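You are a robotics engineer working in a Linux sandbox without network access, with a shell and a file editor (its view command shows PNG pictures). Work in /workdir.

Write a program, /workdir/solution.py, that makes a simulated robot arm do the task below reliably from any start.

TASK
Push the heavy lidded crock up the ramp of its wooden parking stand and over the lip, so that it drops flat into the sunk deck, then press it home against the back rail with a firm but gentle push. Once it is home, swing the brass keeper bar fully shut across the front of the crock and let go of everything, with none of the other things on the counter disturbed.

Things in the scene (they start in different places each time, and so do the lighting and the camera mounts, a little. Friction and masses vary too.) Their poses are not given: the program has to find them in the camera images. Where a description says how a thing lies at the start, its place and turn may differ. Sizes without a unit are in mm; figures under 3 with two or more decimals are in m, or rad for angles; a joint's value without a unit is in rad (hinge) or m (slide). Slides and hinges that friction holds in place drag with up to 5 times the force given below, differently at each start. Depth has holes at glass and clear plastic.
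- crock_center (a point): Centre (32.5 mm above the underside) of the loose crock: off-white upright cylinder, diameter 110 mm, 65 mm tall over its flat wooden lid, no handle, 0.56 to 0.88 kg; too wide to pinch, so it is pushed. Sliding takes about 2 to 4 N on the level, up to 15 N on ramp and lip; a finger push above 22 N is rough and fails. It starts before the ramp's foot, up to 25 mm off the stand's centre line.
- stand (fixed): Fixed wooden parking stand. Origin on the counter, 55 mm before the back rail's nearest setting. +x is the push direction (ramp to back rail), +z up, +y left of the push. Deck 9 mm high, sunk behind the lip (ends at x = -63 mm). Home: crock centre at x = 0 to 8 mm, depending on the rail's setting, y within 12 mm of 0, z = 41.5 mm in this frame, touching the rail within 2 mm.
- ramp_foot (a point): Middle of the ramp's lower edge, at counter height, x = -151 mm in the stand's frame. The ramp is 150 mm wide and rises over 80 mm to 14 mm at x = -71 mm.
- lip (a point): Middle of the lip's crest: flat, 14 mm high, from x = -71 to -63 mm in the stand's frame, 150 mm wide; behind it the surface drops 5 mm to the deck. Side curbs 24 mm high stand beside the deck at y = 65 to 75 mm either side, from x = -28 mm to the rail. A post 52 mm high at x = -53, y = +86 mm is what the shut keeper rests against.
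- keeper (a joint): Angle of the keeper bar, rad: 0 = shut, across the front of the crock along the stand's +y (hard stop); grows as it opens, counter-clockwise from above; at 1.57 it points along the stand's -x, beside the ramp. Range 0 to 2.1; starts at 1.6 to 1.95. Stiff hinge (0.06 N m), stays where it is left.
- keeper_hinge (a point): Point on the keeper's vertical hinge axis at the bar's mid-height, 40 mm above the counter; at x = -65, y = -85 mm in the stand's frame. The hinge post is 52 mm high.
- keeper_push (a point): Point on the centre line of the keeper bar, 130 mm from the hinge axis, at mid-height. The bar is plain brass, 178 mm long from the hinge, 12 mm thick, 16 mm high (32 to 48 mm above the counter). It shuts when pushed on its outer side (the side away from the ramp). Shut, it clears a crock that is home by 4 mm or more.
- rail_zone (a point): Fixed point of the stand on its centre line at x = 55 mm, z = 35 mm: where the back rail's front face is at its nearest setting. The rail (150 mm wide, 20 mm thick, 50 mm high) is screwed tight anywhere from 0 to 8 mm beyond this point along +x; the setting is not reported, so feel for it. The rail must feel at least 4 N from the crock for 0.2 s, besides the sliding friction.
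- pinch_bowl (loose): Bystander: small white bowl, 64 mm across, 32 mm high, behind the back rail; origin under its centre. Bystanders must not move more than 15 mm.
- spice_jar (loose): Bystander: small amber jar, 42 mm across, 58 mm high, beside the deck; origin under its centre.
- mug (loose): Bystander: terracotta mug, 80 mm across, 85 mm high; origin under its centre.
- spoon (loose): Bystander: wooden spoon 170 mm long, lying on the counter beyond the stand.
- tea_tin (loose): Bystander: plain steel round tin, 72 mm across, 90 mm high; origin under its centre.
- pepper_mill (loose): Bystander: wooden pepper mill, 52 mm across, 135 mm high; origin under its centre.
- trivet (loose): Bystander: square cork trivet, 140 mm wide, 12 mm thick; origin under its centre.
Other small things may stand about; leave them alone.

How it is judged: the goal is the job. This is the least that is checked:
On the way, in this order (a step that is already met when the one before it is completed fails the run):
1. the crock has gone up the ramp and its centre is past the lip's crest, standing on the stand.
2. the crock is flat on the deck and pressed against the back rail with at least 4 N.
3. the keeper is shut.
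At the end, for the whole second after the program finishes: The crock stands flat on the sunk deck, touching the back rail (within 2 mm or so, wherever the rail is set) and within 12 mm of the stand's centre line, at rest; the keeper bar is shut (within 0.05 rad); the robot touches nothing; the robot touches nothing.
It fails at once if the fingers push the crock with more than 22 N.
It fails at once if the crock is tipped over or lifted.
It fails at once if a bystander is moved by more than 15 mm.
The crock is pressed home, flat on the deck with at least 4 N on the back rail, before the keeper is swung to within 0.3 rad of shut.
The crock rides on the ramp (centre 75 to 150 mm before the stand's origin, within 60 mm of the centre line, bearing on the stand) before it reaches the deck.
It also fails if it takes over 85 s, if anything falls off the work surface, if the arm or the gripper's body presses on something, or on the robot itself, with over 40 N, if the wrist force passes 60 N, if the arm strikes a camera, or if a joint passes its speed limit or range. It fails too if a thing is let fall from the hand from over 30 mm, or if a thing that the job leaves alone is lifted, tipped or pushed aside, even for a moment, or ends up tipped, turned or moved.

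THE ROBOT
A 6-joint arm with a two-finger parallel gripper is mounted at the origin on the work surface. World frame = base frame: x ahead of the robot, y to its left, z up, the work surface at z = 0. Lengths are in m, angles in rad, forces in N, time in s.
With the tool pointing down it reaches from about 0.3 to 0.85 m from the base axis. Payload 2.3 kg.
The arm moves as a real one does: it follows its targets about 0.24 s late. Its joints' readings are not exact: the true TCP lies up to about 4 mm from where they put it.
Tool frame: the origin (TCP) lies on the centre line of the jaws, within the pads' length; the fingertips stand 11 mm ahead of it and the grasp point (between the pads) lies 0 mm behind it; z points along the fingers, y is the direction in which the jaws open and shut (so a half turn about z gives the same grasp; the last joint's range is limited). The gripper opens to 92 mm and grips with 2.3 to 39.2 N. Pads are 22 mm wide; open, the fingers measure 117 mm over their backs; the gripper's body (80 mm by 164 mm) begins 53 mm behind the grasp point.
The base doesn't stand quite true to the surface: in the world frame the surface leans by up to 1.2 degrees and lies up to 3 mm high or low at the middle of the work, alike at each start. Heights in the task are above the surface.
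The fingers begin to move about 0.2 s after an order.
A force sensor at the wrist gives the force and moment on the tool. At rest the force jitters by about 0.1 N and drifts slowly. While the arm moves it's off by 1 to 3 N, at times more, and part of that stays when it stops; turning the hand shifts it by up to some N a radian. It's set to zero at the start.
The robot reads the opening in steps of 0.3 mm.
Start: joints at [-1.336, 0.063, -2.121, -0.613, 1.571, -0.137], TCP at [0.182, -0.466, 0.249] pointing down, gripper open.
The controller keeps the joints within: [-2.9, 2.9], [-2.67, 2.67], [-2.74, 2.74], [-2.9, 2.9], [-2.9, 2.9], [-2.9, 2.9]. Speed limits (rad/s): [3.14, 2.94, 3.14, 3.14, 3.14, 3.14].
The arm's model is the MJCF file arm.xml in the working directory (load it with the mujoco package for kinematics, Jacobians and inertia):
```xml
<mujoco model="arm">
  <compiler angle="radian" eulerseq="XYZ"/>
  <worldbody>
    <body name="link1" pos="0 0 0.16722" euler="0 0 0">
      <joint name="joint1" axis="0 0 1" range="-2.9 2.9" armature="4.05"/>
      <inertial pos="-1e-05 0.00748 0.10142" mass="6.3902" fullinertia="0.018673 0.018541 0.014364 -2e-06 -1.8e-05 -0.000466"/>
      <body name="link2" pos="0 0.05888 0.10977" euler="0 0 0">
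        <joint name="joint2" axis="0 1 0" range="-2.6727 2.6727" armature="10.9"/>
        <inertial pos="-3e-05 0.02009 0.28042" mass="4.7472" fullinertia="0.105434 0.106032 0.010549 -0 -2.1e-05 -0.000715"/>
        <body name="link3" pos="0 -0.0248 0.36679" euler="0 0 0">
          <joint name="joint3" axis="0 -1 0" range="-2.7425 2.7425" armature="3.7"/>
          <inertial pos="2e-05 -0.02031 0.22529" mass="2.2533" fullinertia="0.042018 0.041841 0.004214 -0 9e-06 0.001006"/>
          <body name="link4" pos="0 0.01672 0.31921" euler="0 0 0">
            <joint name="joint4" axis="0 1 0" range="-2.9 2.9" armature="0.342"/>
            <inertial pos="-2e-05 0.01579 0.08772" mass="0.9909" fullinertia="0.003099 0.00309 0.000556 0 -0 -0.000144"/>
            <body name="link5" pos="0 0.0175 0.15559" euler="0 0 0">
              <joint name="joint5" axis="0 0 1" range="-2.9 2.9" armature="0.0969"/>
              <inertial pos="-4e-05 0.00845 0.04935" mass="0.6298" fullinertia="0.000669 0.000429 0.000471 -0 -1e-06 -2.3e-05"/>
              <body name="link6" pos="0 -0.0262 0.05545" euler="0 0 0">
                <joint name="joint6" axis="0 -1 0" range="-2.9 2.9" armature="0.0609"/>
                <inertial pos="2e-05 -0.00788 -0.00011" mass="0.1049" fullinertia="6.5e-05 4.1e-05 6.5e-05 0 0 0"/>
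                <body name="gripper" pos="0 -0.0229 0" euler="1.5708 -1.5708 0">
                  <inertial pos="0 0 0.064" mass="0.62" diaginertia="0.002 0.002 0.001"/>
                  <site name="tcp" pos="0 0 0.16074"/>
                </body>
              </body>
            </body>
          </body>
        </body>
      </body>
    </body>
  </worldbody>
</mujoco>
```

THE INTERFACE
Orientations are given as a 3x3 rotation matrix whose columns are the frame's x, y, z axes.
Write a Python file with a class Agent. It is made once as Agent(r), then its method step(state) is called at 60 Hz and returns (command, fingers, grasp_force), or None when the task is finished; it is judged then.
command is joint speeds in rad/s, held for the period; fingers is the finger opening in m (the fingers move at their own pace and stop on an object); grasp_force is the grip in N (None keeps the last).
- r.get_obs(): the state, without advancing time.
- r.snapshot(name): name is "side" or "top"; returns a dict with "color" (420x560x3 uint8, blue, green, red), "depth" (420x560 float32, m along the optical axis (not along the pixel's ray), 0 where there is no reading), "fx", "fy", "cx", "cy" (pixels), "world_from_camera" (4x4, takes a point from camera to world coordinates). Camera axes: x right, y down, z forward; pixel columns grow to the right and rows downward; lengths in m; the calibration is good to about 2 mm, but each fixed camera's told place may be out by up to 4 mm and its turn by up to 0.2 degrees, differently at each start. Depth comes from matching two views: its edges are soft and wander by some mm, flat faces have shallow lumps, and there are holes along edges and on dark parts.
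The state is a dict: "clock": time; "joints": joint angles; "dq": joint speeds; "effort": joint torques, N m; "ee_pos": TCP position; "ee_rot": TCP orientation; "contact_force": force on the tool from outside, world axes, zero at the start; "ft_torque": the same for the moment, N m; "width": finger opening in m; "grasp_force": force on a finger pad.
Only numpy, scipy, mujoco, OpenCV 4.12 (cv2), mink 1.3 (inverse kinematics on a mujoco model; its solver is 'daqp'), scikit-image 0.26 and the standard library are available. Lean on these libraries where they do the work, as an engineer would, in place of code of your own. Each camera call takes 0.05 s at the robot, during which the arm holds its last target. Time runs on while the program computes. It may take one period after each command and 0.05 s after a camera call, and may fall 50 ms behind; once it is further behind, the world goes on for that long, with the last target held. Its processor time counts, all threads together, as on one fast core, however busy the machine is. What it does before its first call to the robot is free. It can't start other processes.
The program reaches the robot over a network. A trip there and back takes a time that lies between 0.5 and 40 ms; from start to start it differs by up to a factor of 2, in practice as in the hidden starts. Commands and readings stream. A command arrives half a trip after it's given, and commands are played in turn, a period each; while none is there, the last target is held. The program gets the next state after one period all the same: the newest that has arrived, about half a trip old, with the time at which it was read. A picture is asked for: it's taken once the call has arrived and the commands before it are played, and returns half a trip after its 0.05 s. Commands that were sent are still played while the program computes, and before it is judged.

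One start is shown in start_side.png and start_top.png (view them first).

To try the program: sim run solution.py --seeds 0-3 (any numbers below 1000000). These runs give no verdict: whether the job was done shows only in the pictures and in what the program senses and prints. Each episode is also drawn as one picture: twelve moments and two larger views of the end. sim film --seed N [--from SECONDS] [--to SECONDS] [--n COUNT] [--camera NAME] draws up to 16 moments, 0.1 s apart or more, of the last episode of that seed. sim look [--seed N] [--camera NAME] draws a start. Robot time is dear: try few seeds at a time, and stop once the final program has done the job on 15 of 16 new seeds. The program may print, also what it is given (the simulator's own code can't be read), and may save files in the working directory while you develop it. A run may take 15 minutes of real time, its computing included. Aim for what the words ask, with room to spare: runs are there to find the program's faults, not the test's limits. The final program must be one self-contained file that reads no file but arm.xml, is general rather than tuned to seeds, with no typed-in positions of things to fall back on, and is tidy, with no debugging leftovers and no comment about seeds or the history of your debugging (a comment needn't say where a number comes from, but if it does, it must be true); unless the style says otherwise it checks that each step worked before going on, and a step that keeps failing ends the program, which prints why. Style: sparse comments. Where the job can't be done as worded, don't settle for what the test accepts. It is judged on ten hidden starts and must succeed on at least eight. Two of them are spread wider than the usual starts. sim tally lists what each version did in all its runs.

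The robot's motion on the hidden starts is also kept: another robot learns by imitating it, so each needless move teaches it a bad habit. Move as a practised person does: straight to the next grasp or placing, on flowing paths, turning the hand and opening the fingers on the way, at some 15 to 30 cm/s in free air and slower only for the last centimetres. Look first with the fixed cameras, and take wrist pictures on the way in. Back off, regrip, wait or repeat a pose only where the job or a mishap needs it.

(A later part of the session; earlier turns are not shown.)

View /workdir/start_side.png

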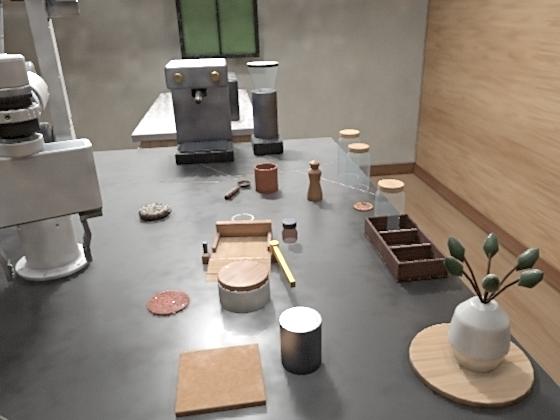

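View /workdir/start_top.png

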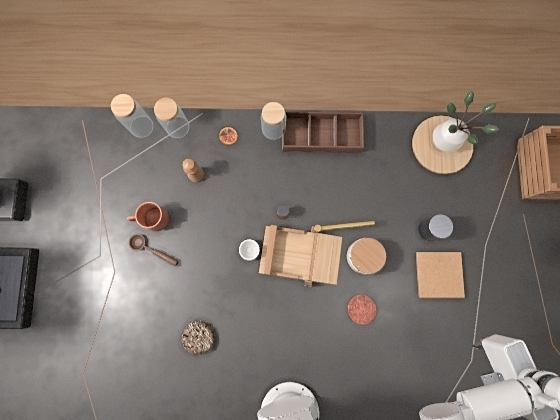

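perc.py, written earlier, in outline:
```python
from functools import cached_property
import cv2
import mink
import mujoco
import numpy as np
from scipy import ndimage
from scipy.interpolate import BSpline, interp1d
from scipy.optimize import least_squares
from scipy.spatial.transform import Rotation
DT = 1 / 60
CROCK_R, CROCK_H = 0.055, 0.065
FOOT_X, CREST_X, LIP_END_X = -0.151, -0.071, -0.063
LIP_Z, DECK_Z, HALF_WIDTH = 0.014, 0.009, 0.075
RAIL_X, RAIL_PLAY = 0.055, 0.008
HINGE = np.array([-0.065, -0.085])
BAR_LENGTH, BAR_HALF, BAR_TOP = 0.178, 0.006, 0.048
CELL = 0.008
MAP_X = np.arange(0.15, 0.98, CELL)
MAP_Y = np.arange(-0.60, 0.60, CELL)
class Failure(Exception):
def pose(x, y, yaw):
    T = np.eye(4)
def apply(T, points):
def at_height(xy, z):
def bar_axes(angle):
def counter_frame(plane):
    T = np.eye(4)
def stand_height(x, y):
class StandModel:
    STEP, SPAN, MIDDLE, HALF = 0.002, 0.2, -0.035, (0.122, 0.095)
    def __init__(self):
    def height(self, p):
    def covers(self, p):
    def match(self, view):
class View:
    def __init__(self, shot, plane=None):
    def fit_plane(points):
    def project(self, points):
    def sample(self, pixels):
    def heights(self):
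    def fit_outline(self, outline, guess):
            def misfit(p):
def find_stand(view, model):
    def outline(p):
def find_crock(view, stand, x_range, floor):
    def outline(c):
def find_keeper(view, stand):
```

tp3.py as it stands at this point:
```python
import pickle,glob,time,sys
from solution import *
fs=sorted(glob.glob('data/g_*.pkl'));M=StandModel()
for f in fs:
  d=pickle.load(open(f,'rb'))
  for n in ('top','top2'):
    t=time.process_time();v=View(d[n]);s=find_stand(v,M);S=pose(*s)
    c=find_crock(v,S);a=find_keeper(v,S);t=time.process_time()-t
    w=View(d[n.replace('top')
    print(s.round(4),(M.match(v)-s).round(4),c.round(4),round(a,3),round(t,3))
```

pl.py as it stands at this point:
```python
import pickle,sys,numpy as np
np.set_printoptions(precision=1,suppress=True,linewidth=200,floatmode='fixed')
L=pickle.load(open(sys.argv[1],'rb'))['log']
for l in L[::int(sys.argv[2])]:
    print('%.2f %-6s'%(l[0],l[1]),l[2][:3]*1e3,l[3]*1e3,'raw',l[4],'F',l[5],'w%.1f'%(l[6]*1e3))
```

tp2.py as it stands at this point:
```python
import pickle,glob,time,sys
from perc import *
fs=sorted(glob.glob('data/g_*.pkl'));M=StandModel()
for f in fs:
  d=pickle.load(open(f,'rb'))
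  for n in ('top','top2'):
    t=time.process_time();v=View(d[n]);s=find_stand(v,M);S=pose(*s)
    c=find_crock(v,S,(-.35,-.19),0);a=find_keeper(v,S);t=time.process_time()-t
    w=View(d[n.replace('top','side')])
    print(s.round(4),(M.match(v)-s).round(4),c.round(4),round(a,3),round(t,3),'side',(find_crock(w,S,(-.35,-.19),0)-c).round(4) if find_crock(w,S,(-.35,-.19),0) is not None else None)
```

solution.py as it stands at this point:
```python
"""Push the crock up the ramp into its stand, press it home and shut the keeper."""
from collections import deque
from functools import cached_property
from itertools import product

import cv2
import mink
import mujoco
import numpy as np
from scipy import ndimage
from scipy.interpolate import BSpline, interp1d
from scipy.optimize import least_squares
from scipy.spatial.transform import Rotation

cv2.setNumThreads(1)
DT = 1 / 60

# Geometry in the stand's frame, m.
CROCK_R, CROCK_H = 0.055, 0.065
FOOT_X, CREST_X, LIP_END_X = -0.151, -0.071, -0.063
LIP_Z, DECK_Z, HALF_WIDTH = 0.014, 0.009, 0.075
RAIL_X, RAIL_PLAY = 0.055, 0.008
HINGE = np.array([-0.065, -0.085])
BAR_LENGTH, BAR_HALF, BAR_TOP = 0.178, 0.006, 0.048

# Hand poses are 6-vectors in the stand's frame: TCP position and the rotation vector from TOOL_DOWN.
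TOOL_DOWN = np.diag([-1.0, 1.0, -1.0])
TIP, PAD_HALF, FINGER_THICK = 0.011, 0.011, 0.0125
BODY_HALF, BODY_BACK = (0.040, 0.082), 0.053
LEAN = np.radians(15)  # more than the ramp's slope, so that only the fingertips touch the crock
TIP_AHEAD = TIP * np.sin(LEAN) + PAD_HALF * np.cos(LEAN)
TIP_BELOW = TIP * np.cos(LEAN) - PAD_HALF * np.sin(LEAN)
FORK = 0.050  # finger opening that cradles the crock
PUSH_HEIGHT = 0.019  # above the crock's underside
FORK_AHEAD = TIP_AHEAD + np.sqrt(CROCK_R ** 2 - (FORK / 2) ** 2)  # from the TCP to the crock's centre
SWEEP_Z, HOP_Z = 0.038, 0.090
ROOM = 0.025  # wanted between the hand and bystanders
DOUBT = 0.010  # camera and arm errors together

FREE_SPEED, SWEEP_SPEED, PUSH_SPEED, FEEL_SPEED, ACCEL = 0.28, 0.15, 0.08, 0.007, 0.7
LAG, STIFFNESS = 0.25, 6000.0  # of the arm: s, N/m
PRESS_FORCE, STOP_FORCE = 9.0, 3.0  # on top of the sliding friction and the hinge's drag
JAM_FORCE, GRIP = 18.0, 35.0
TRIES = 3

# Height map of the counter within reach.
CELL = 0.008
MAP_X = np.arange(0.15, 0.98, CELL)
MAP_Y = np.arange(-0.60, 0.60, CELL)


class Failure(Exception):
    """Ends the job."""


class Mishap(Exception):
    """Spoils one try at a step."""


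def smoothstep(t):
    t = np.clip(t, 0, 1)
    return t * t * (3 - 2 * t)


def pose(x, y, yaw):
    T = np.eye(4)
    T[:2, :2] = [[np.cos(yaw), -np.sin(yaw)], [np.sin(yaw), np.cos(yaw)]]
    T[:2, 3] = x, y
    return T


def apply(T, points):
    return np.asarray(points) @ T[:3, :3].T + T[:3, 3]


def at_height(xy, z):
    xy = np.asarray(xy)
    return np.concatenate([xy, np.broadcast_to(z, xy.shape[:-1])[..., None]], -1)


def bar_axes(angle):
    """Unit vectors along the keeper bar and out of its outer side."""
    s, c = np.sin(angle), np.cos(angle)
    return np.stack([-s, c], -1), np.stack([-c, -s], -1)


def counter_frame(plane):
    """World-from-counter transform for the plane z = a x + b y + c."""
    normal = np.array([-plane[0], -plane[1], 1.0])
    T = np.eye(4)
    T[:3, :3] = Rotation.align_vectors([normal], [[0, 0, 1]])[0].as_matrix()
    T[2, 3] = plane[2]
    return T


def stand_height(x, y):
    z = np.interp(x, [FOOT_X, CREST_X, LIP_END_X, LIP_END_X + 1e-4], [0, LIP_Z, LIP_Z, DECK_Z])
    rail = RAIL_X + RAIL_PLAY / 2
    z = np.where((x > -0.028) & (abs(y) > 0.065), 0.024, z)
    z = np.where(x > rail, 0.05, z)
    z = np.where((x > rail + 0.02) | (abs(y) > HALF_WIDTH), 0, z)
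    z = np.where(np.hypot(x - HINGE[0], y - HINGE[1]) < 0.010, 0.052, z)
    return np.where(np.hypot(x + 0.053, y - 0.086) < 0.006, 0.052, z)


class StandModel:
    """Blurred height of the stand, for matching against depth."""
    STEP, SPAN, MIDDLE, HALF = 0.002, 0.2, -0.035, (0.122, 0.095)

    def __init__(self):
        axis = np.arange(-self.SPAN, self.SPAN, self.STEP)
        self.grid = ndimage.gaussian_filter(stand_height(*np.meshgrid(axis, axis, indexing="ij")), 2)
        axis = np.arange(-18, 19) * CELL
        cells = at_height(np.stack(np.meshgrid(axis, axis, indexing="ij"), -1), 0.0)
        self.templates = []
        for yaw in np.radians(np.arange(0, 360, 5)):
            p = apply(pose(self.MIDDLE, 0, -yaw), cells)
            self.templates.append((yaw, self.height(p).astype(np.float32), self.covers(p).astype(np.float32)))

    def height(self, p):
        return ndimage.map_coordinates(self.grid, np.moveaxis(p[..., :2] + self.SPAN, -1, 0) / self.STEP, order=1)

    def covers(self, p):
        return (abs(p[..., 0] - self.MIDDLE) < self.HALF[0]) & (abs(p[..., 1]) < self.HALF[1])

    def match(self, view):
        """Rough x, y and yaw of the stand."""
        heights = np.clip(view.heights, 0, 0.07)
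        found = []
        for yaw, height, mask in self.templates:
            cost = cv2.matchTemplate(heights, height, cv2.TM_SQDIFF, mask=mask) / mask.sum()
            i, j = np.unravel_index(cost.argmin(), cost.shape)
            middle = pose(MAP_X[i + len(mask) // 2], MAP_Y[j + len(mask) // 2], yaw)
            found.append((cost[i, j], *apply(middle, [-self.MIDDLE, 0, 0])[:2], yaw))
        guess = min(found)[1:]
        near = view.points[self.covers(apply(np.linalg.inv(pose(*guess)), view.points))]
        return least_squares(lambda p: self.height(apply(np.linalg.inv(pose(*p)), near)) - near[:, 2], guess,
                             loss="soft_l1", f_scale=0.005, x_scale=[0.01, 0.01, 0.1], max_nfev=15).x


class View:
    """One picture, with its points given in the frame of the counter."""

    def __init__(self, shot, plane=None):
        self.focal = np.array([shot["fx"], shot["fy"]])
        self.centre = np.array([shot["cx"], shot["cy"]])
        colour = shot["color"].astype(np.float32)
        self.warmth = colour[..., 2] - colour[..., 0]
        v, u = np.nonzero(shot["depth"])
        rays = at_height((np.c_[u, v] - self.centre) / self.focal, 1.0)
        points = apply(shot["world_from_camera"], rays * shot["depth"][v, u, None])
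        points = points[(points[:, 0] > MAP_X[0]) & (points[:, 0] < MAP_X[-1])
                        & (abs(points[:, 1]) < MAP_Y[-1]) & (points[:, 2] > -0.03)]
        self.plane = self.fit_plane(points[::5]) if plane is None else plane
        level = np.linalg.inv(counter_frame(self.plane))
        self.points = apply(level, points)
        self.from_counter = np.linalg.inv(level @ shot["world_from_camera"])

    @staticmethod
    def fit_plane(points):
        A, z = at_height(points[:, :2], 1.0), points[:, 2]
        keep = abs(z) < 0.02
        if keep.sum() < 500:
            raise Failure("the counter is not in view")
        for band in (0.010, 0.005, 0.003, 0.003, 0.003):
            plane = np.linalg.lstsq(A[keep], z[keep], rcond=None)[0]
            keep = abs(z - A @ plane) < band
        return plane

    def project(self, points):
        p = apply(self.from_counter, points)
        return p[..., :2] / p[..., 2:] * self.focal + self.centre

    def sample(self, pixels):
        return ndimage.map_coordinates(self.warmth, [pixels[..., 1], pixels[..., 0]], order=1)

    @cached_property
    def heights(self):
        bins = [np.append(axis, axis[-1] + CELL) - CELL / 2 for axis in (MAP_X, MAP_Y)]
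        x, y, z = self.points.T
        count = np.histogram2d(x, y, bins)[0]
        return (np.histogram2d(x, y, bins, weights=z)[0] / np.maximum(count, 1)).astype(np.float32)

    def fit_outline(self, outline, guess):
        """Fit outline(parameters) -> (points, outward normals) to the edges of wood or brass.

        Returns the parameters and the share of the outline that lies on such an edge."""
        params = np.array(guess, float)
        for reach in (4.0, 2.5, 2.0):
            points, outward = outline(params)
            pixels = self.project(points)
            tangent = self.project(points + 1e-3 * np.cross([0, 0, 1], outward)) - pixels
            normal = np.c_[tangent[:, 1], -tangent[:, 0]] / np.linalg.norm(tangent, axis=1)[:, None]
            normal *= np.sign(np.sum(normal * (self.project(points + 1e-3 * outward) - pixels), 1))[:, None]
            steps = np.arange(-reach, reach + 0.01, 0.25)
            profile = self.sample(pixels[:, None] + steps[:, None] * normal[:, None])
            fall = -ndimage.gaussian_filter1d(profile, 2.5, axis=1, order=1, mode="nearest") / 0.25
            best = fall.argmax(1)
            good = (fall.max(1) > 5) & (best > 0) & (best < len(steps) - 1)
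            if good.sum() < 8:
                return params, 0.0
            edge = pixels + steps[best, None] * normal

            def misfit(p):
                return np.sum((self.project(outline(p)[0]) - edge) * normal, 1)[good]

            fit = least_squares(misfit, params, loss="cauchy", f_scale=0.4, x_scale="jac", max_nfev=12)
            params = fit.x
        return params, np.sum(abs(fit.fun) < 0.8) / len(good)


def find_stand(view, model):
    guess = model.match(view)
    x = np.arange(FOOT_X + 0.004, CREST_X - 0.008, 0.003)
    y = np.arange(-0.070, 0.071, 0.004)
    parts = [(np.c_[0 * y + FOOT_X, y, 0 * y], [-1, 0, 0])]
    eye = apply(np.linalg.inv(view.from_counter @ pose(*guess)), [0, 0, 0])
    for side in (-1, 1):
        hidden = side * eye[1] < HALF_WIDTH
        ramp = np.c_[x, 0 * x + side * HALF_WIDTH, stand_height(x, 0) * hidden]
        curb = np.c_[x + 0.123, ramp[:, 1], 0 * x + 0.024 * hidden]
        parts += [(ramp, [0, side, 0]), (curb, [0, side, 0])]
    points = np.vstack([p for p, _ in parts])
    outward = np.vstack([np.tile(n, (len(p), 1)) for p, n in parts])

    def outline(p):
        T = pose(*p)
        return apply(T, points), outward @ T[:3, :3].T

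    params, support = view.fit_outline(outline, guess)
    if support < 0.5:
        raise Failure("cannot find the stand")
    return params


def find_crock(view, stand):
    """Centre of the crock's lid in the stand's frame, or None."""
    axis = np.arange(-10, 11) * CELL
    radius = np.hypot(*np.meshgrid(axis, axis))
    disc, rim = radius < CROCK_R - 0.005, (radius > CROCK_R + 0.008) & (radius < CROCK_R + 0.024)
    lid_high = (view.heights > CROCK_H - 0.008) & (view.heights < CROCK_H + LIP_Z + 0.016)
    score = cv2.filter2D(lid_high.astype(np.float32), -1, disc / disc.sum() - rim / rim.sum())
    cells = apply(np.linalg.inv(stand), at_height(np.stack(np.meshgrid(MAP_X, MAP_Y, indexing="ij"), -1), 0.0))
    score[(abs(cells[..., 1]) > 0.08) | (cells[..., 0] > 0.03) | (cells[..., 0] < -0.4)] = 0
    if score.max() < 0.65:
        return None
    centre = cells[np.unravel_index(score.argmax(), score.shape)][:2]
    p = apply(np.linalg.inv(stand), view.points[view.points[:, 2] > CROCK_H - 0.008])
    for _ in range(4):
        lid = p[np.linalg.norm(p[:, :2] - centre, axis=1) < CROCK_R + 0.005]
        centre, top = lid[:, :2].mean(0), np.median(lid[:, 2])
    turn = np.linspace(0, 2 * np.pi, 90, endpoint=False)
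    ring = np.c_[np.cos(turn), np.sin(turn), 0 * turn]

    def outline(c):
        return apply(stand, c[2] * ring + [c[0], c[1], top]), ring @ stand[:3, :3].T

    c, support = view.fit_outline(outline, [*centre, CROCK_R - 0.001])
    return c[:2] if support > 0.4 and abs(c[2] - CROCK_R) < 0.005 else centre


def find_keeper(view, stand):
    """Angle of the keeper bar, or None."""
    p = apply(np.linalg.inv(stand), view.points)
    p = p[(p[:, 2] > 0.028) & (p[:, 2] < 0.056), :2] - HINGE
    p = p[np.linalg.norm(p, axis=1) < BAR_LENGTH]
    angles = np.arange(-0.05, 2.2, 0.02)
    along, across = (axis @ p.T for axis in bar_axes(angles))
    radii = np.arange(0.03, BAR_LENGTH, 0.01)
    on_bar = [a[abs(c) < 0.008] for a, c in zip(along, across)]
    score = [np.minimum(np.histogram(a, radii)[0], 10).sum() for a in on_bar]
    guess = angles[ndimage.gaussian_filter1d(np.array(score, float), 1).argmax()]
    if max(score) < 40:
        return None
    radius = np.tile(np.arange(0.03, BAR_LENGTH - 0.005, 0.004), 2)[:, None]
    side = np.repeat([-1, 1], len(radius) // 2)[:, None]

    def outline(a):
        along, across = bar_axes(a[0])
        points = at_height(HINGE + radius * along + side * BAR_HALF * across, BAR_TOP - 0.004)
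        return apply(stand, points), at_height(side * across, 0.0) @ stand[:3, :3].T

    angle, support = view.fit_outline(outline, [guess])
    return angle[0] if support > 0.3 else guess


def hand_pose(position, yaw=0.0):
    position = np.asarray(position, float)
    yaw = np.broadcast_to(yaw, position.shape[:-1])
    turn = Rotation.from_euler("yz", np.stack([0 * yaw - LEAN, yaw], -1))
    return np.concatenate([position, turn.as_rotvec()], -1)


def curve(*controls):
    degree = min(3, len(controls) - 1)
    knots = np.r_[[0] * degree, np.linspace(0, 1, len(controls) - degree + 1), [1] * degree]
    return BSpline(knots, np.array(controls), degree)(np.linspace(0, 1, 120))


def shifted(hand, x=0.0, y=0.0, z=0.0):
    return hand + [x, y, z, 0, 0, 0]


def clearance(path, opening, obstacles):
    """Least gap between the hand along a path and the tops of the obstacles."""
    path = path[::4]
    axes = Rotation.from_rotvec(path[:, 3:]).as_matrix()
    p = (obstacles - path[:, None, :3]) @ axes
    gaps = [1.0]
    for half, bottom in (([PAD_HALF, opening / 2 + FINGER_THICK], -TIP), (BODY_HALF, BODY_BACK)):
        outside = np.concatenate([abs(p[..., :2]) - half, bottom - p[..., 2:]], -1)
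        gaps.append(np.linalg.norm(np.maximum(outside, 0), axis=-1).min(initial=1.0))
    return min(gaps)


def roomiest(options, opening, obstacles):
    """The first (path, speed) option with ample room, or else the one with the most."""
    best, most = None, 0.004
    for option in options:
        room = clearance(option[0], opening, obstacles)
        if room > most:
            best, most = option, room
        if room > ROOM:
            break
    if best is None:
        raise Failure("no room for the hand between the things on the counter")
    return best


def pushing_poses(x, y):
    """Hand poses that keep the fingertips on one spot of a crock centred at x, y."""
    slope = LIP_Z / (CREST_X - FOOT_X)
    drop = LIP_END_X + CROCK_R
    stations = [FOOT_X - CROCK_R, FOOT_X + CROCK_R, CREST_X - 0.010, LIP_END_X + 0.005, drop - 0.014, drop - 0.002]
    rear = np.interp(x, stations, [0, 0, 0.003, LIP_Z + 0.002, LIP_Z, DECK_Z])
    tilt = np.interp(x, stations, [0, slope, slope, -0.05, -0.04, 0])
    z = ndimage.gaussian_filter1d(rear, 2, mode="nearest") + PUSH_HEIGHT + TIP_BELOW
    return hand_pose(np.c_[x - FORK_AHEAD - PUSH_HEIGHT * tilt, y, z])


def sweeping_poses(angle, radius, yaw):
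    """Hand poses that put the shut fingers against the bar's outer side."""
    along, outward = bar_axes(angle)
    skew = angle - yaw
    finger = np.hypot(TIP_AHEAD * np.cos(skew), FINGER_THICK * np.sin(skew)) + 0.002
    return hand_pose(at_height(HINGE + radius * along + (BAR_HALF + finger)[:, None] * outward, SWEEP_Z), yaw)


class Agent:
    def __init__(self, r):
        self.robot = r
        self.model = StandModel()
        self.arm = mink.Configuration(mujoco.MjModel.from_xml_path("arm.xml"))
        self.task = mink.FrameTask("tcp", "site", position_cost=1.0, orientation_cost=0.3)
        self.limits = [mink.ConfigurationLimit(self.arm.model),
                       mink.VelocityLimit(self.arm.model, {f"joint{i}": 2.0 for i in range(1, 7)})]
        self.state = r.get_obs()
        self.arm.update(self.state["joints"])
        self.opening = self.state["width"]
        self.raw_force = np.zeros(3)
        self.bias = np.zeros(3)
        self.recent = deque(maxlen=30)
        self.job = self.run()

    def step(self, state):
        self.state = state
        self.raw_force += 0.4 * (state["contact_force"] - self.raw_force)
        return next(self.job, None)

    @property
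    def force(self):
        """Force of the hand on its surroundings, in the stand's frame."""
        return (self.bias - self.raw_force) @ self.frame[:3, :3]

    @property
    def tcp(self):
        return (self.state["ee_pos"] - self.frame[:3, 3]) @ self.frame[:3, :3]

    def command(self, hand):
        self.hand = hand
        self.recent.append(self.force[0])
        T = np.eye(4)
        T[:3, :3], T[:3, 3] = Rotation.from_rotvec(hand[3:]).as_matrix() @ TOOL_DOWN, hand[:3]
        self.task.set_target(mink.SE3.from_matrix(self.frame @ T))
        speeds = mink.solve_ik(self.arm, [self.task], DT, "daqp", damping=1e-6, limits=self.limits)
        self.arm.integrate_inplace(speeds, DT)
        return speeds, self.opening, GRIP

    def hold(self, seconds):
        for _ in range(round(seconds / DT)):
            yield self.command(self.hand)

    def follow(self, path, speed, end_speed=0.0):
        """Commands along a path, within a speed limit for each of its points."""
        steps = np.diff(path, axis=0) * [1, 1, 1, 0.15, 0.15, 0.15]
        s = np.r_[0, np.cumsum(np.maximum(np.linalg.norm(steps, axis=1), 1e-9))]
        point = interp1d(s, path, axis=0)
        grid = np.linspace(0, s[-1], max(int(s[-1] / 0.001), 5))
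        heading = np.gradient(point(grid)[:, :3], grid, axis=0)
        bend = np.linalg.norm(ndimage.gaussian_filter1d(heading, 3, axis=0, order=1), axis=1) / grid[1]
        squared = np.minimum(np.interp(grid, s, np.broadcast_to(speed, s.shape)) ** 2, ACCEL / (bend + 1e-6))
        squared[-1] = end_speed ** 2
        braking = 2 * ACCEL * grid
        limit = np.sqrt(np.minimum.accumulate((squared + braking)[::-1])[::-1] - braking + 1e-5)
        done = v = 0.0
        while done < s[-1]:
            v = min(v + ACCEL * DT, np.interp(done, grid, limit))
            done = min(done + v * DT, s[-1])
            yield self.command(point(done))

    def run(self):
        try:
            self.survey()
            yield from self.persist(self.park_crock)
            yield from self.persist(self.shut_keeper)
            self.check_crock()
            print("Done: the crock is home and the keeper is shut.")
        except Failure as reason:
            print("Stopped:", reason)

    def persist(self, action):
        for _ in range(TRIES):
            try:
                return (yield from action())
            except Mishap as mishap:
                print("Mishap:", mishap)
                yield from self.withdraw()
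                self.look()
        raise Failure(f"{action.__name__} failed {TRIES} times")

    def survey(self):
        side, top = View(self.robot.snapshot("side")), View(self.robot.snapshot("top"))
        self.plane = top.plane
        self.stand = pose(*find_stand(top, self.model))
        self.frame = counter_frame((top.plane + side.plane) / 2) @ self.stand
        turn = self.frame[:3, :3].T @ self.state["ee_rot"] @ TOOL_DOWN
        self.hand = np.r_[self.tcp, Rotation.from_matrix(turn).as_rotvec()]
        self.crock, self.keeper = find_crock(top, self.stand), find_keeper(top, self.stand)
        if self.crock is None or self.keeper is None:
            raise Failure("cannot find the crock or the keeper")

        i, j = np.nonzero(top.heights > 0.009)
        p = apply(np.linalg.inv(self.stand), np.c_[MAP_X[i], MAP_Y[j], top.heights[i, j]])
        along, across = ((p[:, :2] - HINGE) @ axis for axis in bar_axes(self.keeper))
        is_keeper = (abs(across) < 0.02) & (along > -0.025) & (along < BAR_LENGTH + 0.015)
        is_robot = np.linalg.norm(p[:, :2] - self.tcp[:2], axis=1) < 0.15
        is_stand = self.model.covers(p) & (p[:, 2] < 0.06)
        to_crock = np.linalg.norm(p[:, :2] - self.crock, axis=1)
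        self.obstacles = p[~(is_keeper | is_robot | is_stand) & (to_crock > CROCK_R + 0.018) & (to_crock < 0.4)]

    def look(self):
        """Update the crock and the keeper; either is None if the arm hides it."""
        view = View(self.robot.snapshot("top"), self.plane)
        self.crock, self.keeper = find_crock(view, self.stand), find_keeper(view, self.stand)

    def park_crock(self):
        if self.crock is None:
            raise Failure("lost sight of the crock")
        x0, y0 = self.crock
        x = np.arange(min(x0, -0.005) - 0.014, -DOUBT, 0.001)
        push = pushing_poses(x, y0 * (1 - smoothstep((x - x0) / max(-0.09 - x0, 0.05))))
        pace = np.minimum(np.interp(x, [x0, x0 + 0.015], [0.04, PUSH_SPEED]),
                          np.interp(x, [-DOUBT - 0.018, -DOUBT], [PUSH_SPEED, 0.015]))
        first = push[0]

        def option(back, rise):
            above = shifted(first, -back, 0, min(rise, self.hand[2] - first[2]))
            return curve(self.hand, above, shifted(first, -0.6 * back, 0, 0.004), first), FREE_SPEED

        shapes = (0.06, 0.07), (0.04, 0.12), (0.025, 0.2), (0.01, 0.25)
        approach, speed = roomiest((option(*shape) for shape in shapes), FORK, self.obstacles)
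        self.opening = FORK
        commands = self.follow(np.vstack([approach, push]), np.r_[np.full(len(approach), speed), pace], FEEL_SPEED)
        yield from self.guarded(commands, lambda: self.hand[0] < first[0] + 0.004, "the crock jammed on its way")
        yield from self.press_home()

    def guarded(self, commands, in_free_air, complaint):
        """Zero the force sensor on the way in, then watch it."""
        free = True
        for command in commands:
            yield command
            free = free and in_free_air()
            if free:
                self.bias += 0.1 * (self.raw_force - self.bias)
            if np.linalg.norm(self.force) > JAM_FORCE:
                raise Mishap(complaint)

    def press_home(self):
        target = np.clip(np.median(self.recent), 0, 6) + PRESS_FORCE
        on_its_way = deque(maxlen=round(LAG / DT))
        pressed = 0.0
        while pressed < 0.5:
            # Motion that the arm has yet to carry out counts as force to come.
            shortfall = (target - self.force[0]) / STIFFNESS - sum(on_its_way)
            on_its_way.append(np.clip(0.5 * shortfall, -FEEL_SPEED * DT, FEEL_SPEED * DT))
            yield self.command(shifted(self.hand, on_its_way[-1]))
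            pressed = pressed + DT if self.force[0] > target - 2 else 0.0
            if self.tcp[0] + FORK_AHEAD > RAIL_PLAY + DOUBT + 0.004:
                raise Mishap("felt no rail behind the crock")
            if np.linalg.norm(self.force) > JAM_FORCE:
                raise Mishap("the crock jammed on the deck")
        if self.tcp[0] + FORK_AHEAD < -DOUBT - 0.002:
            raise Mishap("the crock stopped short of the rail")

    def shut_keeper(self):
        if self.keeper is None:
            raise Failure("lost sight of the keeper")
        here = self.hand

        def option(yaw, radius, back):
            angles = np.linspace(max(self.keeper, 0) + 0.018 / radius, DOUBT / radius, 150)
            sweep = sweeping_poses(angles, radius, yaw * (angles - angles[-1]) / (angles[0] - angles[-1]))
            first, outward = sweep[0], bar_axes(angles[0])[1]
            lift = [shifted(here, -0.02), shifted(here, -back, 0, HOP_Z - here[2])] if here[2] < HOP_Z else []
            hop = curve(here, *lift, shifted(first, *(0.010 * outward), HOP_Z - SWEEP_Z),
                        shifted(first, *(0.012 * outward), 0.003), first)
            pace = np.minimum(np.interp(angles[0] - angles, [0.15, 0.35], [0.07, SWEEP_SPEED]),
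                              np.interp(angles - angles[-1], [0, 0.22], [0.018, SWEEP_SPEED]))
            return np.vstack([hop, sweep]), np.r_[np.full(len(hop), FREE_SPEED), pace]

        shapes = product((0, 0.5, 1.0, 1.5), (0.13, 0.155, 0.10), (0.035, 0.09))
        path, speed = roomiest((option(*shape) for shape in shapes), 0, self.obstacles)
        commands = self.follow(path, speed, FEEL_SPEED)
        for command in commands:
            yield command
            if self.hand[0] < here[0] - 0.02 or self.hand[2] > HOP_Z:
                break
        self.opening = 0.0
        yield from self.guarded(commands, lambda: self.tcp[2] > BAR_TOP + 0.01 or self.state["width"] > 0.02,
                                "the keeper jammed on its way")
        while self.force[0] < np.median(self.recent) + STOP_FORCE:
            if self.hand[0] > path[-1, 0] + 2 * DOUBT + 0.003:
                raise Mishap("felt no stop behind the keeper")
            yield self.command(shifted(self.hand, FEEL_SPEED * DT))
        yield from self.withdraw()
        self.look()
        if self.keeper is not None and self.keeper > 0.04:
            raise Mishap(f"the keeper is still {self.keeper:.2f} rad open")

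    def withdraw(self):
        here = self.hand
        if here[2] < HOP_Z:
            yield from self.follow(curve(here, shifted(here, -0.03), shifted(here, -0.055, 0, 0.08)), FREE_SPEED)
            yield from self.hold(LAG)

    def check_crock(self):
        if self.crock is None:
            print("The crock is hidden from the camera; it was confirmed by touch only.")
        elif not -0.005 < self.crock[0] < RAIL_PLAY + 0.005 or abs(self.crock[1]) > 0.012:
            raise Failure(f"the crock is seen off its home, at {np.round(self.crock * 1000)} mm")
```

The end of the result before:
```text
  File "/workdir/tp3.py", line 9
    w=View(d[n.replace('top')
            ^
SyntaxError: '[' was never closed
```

```bash
cd /workdir; sed -e 's/from perc/from solution/' -e 's/,(-.35,-.19),0)/)/g' -e '/w=View/d' -e "s/,'side',.*/)/" tp2.py > tp3.py; OMP_NUM_THREADS=1 python tp3.py && cat solution.py dev_tail.py > dev.py && sim run dev.py --seeds 2-5
```

```text
[0.5903 0.1009 1.3583] [ 0.0016 -0.0006 -0.0131] [-0.2298  0.0103] 1.849 0.157
[0.5904 0.101  1.3588] [ 0.0016  0.0015 -0.0084] [-0.2299  0.0107] 1.828 0.145
[0.5525 0.2493 1.7842] [0.0001 0.0008 0.0105] [-0.2432 -0.0056] 1.605 0.133
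[0.5526 0.2492 1.7834] [-0.0003  0.0028  0.0234] [-0.243  -0.0057] 1.606 0.139
[0.4231 0.1882 1.5988] [ 0.0005  0.0041 -0.0016] [-0.2555 -0.0067] 1.668 0.136
[0.4231 0.1882 1.6007] [-0.0001  0.0035 -0.003 ] [-0.2556 -0.0063] 1.665 0.141
[0.4893 0.133  1.3278] [ 0.002  -0.0001 -0.0031] [-0.2194  0.0201] 1.923 0.143
[0.4893 0.1329 1.3289] [0.0015 0.0011 0.0179] [-0.2192  0.0203] 1.933 0.145
[0.4683 0.1848 1.3585] [0.0011 0.0037 0.0007] [-0.2294 -0.0066] 1.801 0.146
[0.4683 0.1848 1.3562] [0.0014 0.0025 0.0021] [-0.2295 -0.0073] 1.805 0.139
[0.4672 0.2124 1.5024] [ 0.0017  0.0024 -0.0121] [-0.2114  0.0036] 1.669 0.145
[0.4673 0.2125 1.5018] [ 0.0014  0.0024 -0.0102] [-0.2116  0.0036] 1.669 0.14
[0.5226 0.2527 1.4327] [ 0.002   0.0038 -0.0119] [-0.2447  0.0179] 1.763 0.141
[0.5226 0.2528 1.432 ] [0.0019 0.0034 0.0068] [-0.2448  0.0178] 1.773 0.145
[0.5771 0.15   1.4557] [-0.0002 -0.0017  0.0051] [-0.2568 -0.0061] 1.96 0.145
[0.5771 0.15   1.4535] [-0.0003 -0.0021 -0.0034] [-0.257  -0.0069] 1.964 0.148
seed 2: ran (17.7 s, 0.13 s of it while the program computed)
  peaks (forces smoothed over 0.04 s; joint_speed as a share of its limit): {'wrist_N': 10.25, 'joint_speed': 0.28}
  printed:
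    room [0] 1 0.054
    press: slide 2.0 F [10.5 -1.6 -1.3] x 3.5
    room [0] 1 0.039
    stop x -85.3
    Done: the crock is home and the keeper is shut.
    start [-230.   11.] 1.83 stand [0.59  0.101] 1.36 END [ 3. -5.] 0.001 cpu [0.212 0.039 0.007]
    {'push': (5.6, 5.5), 'press': (10.7, 4.1), 'keeper': (10.8, 5.4), 'away': (10.2, 1.0)} data/r_118020.pkl
seed 3: ran (19.0 s, 0.13 s of it while the program computed)
  peaks (forces smoothed over 0.04 s; joint_speed as a share of its limit): {'wrist_N': 10.31, 'joint_speed': 0.41}
  printed:
    room [0] 1 0.044
    press: slide 1.7 F [10.3 -1.4 -1. ] x 9.2
    room [0] 1 0.065
    stop x -83.2
    Done: the crock is home and the keeper is shut.
    start [-255.   -6.] 1.66 stand [0.423 0.188] 1.6 END [ 6.7 -2.3] -0.007 cpu [0.216 0.036 0.004]
    {'push': (5.0, 5.8), 'press': (10.5, 5.0), 'keeper': (10.6, 5.5), 'away': (9.3, 1.0)} data/r_84037.pkl
seed 4: ran (17.92 s, 0.14 s of it while the program computed)
  peaks (forces smoothed over 0.04 s; joint_speed as a share of its limit): {'wrist_N': 11.78, 'joint_speed': 0.45}
  printed:
    room [0] 4 0.023
    press: slide 2.0 F [10.7 -1.2 -3.2] x 5.8
    room [2] 3 0.03
    stop x -87.5
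    Done: the crock is home and the keeper is shut.
    start [-229.   -7.] 1.8 stand [0.468 0.185] 1.36 END [7.7 0.3] -0.007 cpu [0.214 0.038 0.009]
    {'push': (5.7, 5.5), 'press': (11.2, 4.2), 'keeper': (11.4, 5.5), 'away': (11.8, 1.0)} data/r_93036.pkl
seed 5: ran (17.79 s, 0.14 s of it while the program computed)
  peaks (forces smoothed over 0.04 s; joint_speed as a share of its limit): {'wrist_N': 10.15, 'joint_speed': 0.3}
  printed:
    room [0] 4 0.008
    press: slide 1.2 F [ 9.5 -1.4 -1.2] x 1.7
    room [0] 1 0.046
    stop x -85.5
    Done: the crock is home and the keeper is shut.
    start [-257.   -7.] 1.96 stand [0.577 0.15 ] 1.45 END [0.6 0.7] -0.003 cpu [0.215 0.034 0.01 ]
    {'push': (4.1, 6.0), 'press': (9.7, 3.6), 'keeper': (9.7, 5.5), 'away': (9.3, 1.0)} data/r_115029.pkl
seed 2 drawn, picture: /workdir/pics/film_14_2.png
seed 3 drawn, picture: /workdir/pics/film_14_3.png
seed 4 drawn, picture: /workdir/pics/film_14_4.png
seed 5 drawn, picture: /workdir/pics/film_14_5.png
4 run
```

```bash
cd /workdir; cat > ob.py <<'E'
import pickle,sys
from solution import *
for f in sys.argv[1:]:
    d=pickle.load(open(f,'rb'));P=np.array([l[2] for l in d['log'] if l[1]=='push']);O=d['obst']
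    c=np.array([clearance(P,FORK,o[None]) for o in O]);i=np.argsort(c)[:6];print(f);print(np.c_[O[i],c[i]].round(3))
E
python ob.py data/r_115029.pkl data/r_93036.pkl; python pl.py data/r_84037.pkl 9 | sed -n 33,78p
```

View /workdir/pics/film_14_5.png

```text
data/r_115029.pkl
[[-0.324 -0.035  0.011  0.003]
 [-0.313 -0.058  0.009  0.014]
 [-0.304 -0.065  0.011  0.021]
 [-0.296 -0.072  0.01   0.029]
 [-0.498 -0.063  0.079  0.063]
 [-0.507 -0.056  0.088  0.063]]
data/r_93036.pkl
[[-0.538  0.177  0.323  0.02 ]
 [-0.546  0.175  0.415  0.023]
 [-0.548  0.183  0.391  0.028]
 [-0.549  0.191  0.375  0.032]
 [-0.54   0.185  0.406  0.033]
 [-0.534  0.194  0.303  0.037]]
5.04 push   [-130.9    0.0   37.4] [-149.5   -0.1   29.5] raw [2.7 0.3 1.8] F [ 3.1 -0.2  1.0] w50.0
5.19 push   [-119.9    0.0   42.2] [-138.4   -0.7   34.6] raw [ 2.8 -0.4  0.2] F [ 3.0 -0.7  0.4] w50.0
5.34 push   [-107.9    0.0   42.1] [-127.5   -1.5   40.3] raw [ 2.9 -0.4 -1.5] F [ 3.1 -0.5 -1.3] w50.0
5.49 push   [-95.9   0.0  41.5] [-115.9   -1.1   42.4] raw [ 2.7  0.5 -1.4] F [ 2.5 -0.1 -1.8] w50.0
5.64 push   [-84.5   0.0  40.6] [-103.8    0.2   41.8] raw [2.0 0.2 0.7] F [ 1.9 -0.1  0.5] w50.0
5.79 push   [-77.7   0.0  38.1] [-92.2   0.3  40.9] raw [ 1.6 -0.3  1.5] F [ 1.6 -0.6  0.8] w50.0
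5.94 push   [-73.8   0.0  36.5] [-83.2  -0.6  39.8] raw [ 1.9 -0.2 -1.6] F [ 1.7 -0.9 -1.0] w50.0
6.09 press  [-72.3   0.0  36.3] [-77.4  -0.8  38.1] raw [ 2.5 -0.1 -1.8] F [ 2.5 -0.6 -2.1] w50.0
6.24 press  [-71.6   0.0  36.3] [-74.2  -0.7  37.1] raw [ 2.5 -0.3 -2.2] F [ 2.6 -0.6 -2.2] w50.0
6.39 press  [-70.8   0.0  36.3] [-72.6  -0.8  37.0] raw [ 2.4 -0.1 -1.5] F [ 2.4 -0.5 -1.8] w50.0
6.54 press  [-70.2   0.0  36.3] [-71.6  -0.8  37.0] raw [ 2.5 -0.2 -1.6] F [ 2.6 -0.6 -1.9] w50.0
6.69 press  [-69.3   0.0  36.3] [-70.8  -0.8  36.9] raw [ 2.4 -0.1 -1.9] F [ 2.4 -0.5 -2.1] w50.0
6.84 press  [-68.8   0.0  36.3] [-70.0  -0.8  36.9] raw [ 2.6 -0.0 -1.7] F [ 2.6 -0.4 -2.1] w50.0
6.99 press  [-67.9   0.0  36.3] [-69.2  -0.7  36.8] raw [ 2.7  0.2 -1.8] F [ 2.6 -0.4 -2.1] w50.0
7.14 press  [-67.4   0.0  36.3] [-68.5  -0.7  36.8] raw [ 2.6  0.0 -1.5] F [ 2.6 -0.4 -1.9] w50.0
7.29 press  [-66.4   0.0  36.3] [-67.8  -0.7  36.8] raw [ 2.7 -0.1 -1.2] F [ 2.6 -0.4 -1.5] w50.0
7.44 press  [-65.7   0.0  36.3] [-66.8  -0.4  36.6] raw [ 1.2  0.2 -0.0] F [ 1.1 -0.3 -0.2] w50.0
7.59 press  [-65.0   0.0  36.3] [-66.2  -0.5  36.7] raw [ 2.4 -0.1  0.3] F [ 2.3 -0.4 -0.0] w50.0
7.74 press  [-64.2   0.0  36.3] [-65.5  -0.6  36.7] raw [ 2.2 -0.0  0.5] F [ 2.2 -0.5  0.2] w50.0
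7.89 press  [-63.5   0.0  36.3] [-64.8  -0.6  36.7] raw [ 2.1 -0.1  0.5] F [ 2.2 -0.5  0.2] w50.0
8.04 press  [-62.7   0.0  36.3] [-64.0  -0.6  36.7] raw [ 2.0 -0.1  0.6] F [ 2.1 -0.5  0.3] w50.0
8.19 press  [-62.0   0.0  36.3] [-63.3  -0.7  36.8] raw [ 2.3 -0.1  0.9] F [ 2.2 -0.5  0.6] w50.0
8.34 press  [-61.2   0.0  36.3] [-62.5  -0.7  36.8] raw [ 2.2 -0.1  0.8] F [ 2.1 -0.6  0.6] w50.0
8.49 press  [-60.5   0.0  36.3] [-61.8  -0.7  36.8] raw [ 2.1 -0.1  1.0] F [ 2.1 -0.5  0.7] w50.0
8.64 press  [-59.7   0.0  36.3] [-61.0  -0.7  36.8] raw [ 1.9 -0.2  0.9] F [ 2.0 -0.5  0.7] w50.0
8.79 press  [-58.9   0.0  36.3] [-60.2  -0.7  36.8] raw [ 1.8 -0.0  1.0] F [ 1.8 -0.5  0.7] w50.0
8.94 press  [-58.1   0.0  36.3] [-59.5  -0.7  36.8] raw [1.9 0.0 1.0] F [ 2.0 -0.5  0.8] w50.0
9.09 press  [-57.4   0.0  36.3] [-58.7  -0.7  36.8] raw [ 1.9 -0.1  1.0] F [ 1.8 -0.4  0.8] w50.0
9.24 press  [-56.6   0.0  36.3] [-57.9  -0.7  36.8] raw [ 2.0 -0.2  1.0] F [ 2.0 -0.5  0.7] w50.0
9.39 press  [-55.8   0.0  36.3] [-57.1  -0.7  36.8] raw [ 2.0 -0.2  1.1] F [ 2.0 -0.7  0.7] w50.0
9.54 press  [-55.1   0.0  36.3] [-56.4  -0.7  36.8] raw [ 2.0 -0.1  1.0] F [ 2.1 -0.5  0.7] w50.0
9.69 press  [-54.3   0.0  36.3] [-55.6  -0.7  36.8] raw [ 2.0 -0.1  0.9] F [ 2.0 -0.5  0.6] w50.0
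9.84 press  [-53.6   0.0  36.3] [-54.8  -0.7  36.8] raw [ 2.0 -0.1  0.9] F [ 2.0 -0.5  0.7] w50.0
9.99 press  [-52.8   0.0  36.3] [-54.1  -0.7  36.8] raw [ 2.1 -0.1  1.2] F [ 2.0 -0.5  0.8] w50.0
10.14 press  [-52.3   0.0  36.3] [-53.7  -0.7  36.7] raw [ 4.7 -0.4  0.5] F [ 4.1 -0.7  0.4] w50.0
10.29 press  [-52.0   0.0  36.3] [-53.5  -0.8  36.7] raw [ 7.2 -0.4  0.1] F [ 6.9 -0.8 -0.0] w50.0
10.44 press  [-51.9   0.0  36.3] [-53.4  -0.8  36.7] raw [ 8.4 -0.7  0.0] F [ 8.3 -1.1 -0.3] w50.0
10.59 press  [-51.7   0.0  36.3] [-53.3  -0.9  36.7] raw [ 9.2 -1.0 -0.4] F [ 9.1 -1.3 -0.6] w50.0
10.74 press  [-51.7   0.0  36.3] [-53.2  -0.9  36.7] raw [ 9.9 -0.9 -0.6] F [ 9.8 -1.3 -0.7] w50.0
10.89 press  [-51.6   0.0  36.3] [-53.2  -0.9  36.7] raw [10.2 -1.0 -0.6] F [10.2 -1.4 -0.9] w50.0
11.04 keeper [-52.8  -0.0  36.3] [-53.2  -0.9  36.7] raw [10.5 -1.1 -0.8] F [10.4 -1.5 -1.0] w50.0
11.19 keeper [-65.6  -0.5  41.4] [-53.3  -0.9  36.7] raw [ 8.0 -1.2 -0.5] F [ 9.2 -1.5 -0.8] w50.0
11.34 keeper [-83.9  -8.3  62.0] [-57.7  -1.1  38.2] raw [-0.2 -0.2  0.4] F [-0.1 -0.4  0.2] w50.0
11.49 keeper [-103.2  -29.0   79.0] [-71.8  -3.4  48.9] raw [ 0.1 -1.0  0.5] F [ 0.0 -0.6  0.1] w49.7
11.64 keeper [-127.3  -61.5   86.3] [-89.2 -17.6  67.5] raw [0.6 0.1 0.1] F [ 0.3  0.3 -0.1] w34.7
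11.79 keeper [-151.2  -95.9   85.1] [-110.1  -43.8   81.1] raw [-0.5 -1.3  0.3] F [-0.0 -0.4  0.1] w15.3
```

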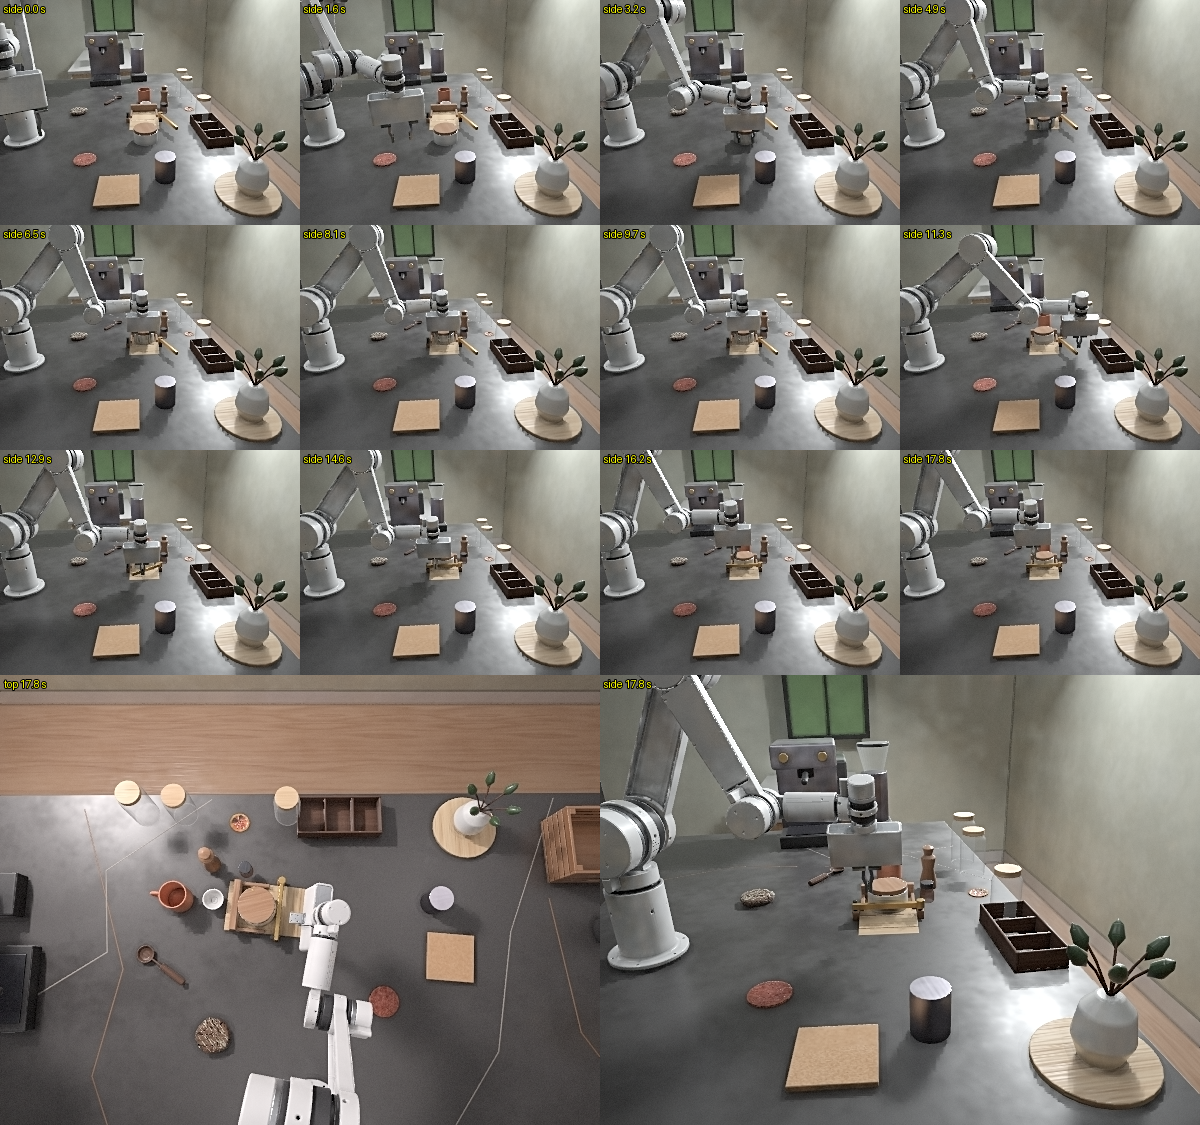

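```bash
cd /workdir; python - <<'E'
s=open('solution.py').read()
def rep(a,b):
    global s
    assert s.count(a)==1,a
    s=s.replace(a,b)
rep("DOUBT = 0.010  # camera and arm errors together","DOUBT = 0.008  # camera and arm errors together\nLEEWAY = 0.014  # a stop felt further than this from its place is something else")
rep("best, most = None, 0.004","best, most = None, 0.0")
rep('''        is_robot = np.linalg.norm(p[:, :2] - self.tcp[:2], axis=1) < 0.15
''','''        is_robot = np.linalg.norm(p[:, :2] - self.tcp[:2], axis=1) < np.where(p[:, 2] > 0.18, 0.35, 0.12)
''')
rep('''        self.obstacles = p[~(is_keeper | is_robot | is_stand) & (to_crock > CROCK_R + 0.018) & (to_crock < 0.4)]''','''        is_crock = (to_crock < CROCK_R + 0.035) & (p[:, 2] < CROCK_H + 0.01)  # depth smears its rim
        self.obstacles = p[~(is_keeper | is_robot | is_stand | is_crock) & (to_crock < 0.4)]''')
a=s.index("    def press_home");b=s.index("    def shut_keeper")
s=s[:a]+'''    def press_home(self):
        sliding = np.clip(np.median(self.recent), 0, 6)
        on_its_way = deque(maxlen=round(LAG / DT))
        pressed = 0.0
        while pressed < 0.5:
            extra, advance = self.force[0] - sliding, FEEL_SPEED * DT
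            if extra > 2.5:
                # Motion that the arm has yet to carry out counts as force to come.
                advance = min(advance, 0.3 * ((PRESS_FORCE - extra) / STIFFNESS - sum(on_its_way)))
            on_its_way.append(advance)
            yield self.command(shifted(self.hand, advance))
            pressed = pressed + DT if extra > PRESS_FORCE - 2 else 0.0
            if self.tcp[0] + FORK_AHEAD > RAIL_PLAY + LEEWAY:
                raise Mishap("felt no rail behind the crock")
            if np.linalg.norm(self.force) > JAM_FORCE:
                raise Mishap("the crock jammed on the deck")
        if self.tcp[0] + FORK_AHEAD < -LEEWAY:
            raise Mishap("the crock stopped short of the rail")

'''+s[b:]
rep("path[-1, 0] + 2 * DOUBT + 0.003","path[-1, 0] + DOUBT + LEEWAY")
rep("x = np.arange(min(x0, -0.005) - 0.014, -DOUBT, 0.001)","x = np.arange(min(x0, 0) - 0.016, -DOUBT, 0.001)")
open('solution.py','w').write(s)
E
cat > fault_tail.py <<'E'

_B = Agent
class Agent(_B):
    n=0;m=0
    def guarded(s, commands, free, complaint):
        for c in super().guarded(commands, free, complaint):
            yield c
            if 'crock' in complaint and s.n==0 and s.hand[0]>-0.16:
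                s.n=1; raise Mishap('injected on ramp')
            if 'keeper' in complaint and s.m==0 and s.hand[1]>0.03:
                s.m=1; raise Mishap('injected in sweep')
    def look(s):
        super().look(); print('look',s.crock,s.keeper)
E
cat solution.py dev_tail.py > dev.py; cat dev.py fault_tail.py > fault.py; sim run fault.py --seeds 6; sim run dev.py --seeds 7-9
```

```text
seed 6: ran (20.94 s, 0.12 s of it while the program computed)
  peaks (forces smoothed over 0.04 s; joint_speed as a share of its limit): {'wrist_N': 10.96, 'joint_speed': 0.35}
  printed:
    room [0] 1 0.08
    Mishap: injected on ramp
    stop x -177.6
    look [-0.11041629  0.00128111] 1.673281775566313
    room [0] 1 0.16
    press: slide 1.8 F [10.5 -1.3 -2.4] x 6.7
    room [0] 1 0.088
    Mishap: injected in sweep
    stop x -157.1
    look [0.00589292 0.0005886 ] 0.39353146391838656
    room [0] 1 0.139
    stop x -85.3
    look [0.00528183 0.00036443] 0.011267314502579314
    Done: the crock is home and the keeper is shut.
    start [-211.    4.] 1.67 stand [0.467 0.212] 1.5 END [5.3 0.4] 0.011 cpu [0.182 0.049 0.042]
    {'push': (5.2, 4.1), 'away': (9.7, 9.0), 'press': (10.9, 3.2), 'keeper': (10.9, 2.8)} data/r_93042.pkl
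seed 6 drawn, picture: /workdir/pics/film_15_6.png
1 run
seed 7: ran (17.39 s, 0.14 s of it while the program computed)
  peaks (forces smoothed over 0.04 s; joint_speed as a share of its limit): {'wrist_N': 12.3, 'joint_speed': 0.28}
  printed:
    room [0] 1 0.107
    press: slide 2.3 F [11.  -2.1 -3.2] x 8.5
    room [0] 1 0.059
    stop x -84.3
    Done: the crock is home and the keeper is shut.
    start [-245.   18.] 1.78 stand [0.523 0.253] 1.43 END [ 6.5 -1.7] 0.005 cpu [0.217 0.039 0.004]
    {'push': (5.0, 6.0), 'press': (11.7, 3.5), 'keeper': (11.7, 5.2), 'away': (12.6, 1.0)} data/r_104050.pkl
seed 8: ran (17.23 s, 0.12 s of it while the program computed)
  peaks (forces smoothed over 0.04 s; joint_speed as a share of its limit): {'wrist_N': 10.61, 'joint_speed': 0.39}
  printed:
    room [0] 1 0.106
    press: slide 1.6 F [10.5 -1.3 -2.5] x 6.3
    room [0] 1 0.045
    stop x -81.1
    Done: the crock is home and the keeper is shut.
    start [-216.   -6.] 1.77 stand [0.395 0.284] 1.71 END [2.6 1.2] -0.007 cpu [0.202 0.04  0.005]
    {'push': (4.5, 5.7), 'press': (10.8, 3.2), 'keeper': (10.9, 5.7), 'away': (10.1, 1.0)} data/r_78056.pkl
seed 9: ran (15.78 s, 0.13 s of it while the program computed)
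  peaks (forces smoothed over 0.04 s; joint_speed as a share of its limit): {'wrist_N': 9.8, 'joint_speed': 0.3}
  printed:
    room [0] 1 0.101
    press: slide 1.8 F [10.  -1.4 -0.6] x 0.7
    room [0] 1 0.051
    stop x -86.2
    Done: the crock is home and the keeper is shut.
    start [-224.   20.] 1.76 stand [0.509 0.147] 1.7 END [ 0.3 -7.5] -0.002 cpu [0.211 0.055 0.007]
    {'push': (4.5, 5.7), 'press': (10.1, 2.4), 'keeper': (10.2, 5.0), 'away': (8.3, 1.0)} data/r_101029.pkl
seed 7 drawn, picture: /workdir/pics/film_18_7.png
seed 8 drawn, picture: /workdir/pics/film_18_8.png
seed 9 drawn, picture: /workdir/pics/film_18_9.png
3 run
```

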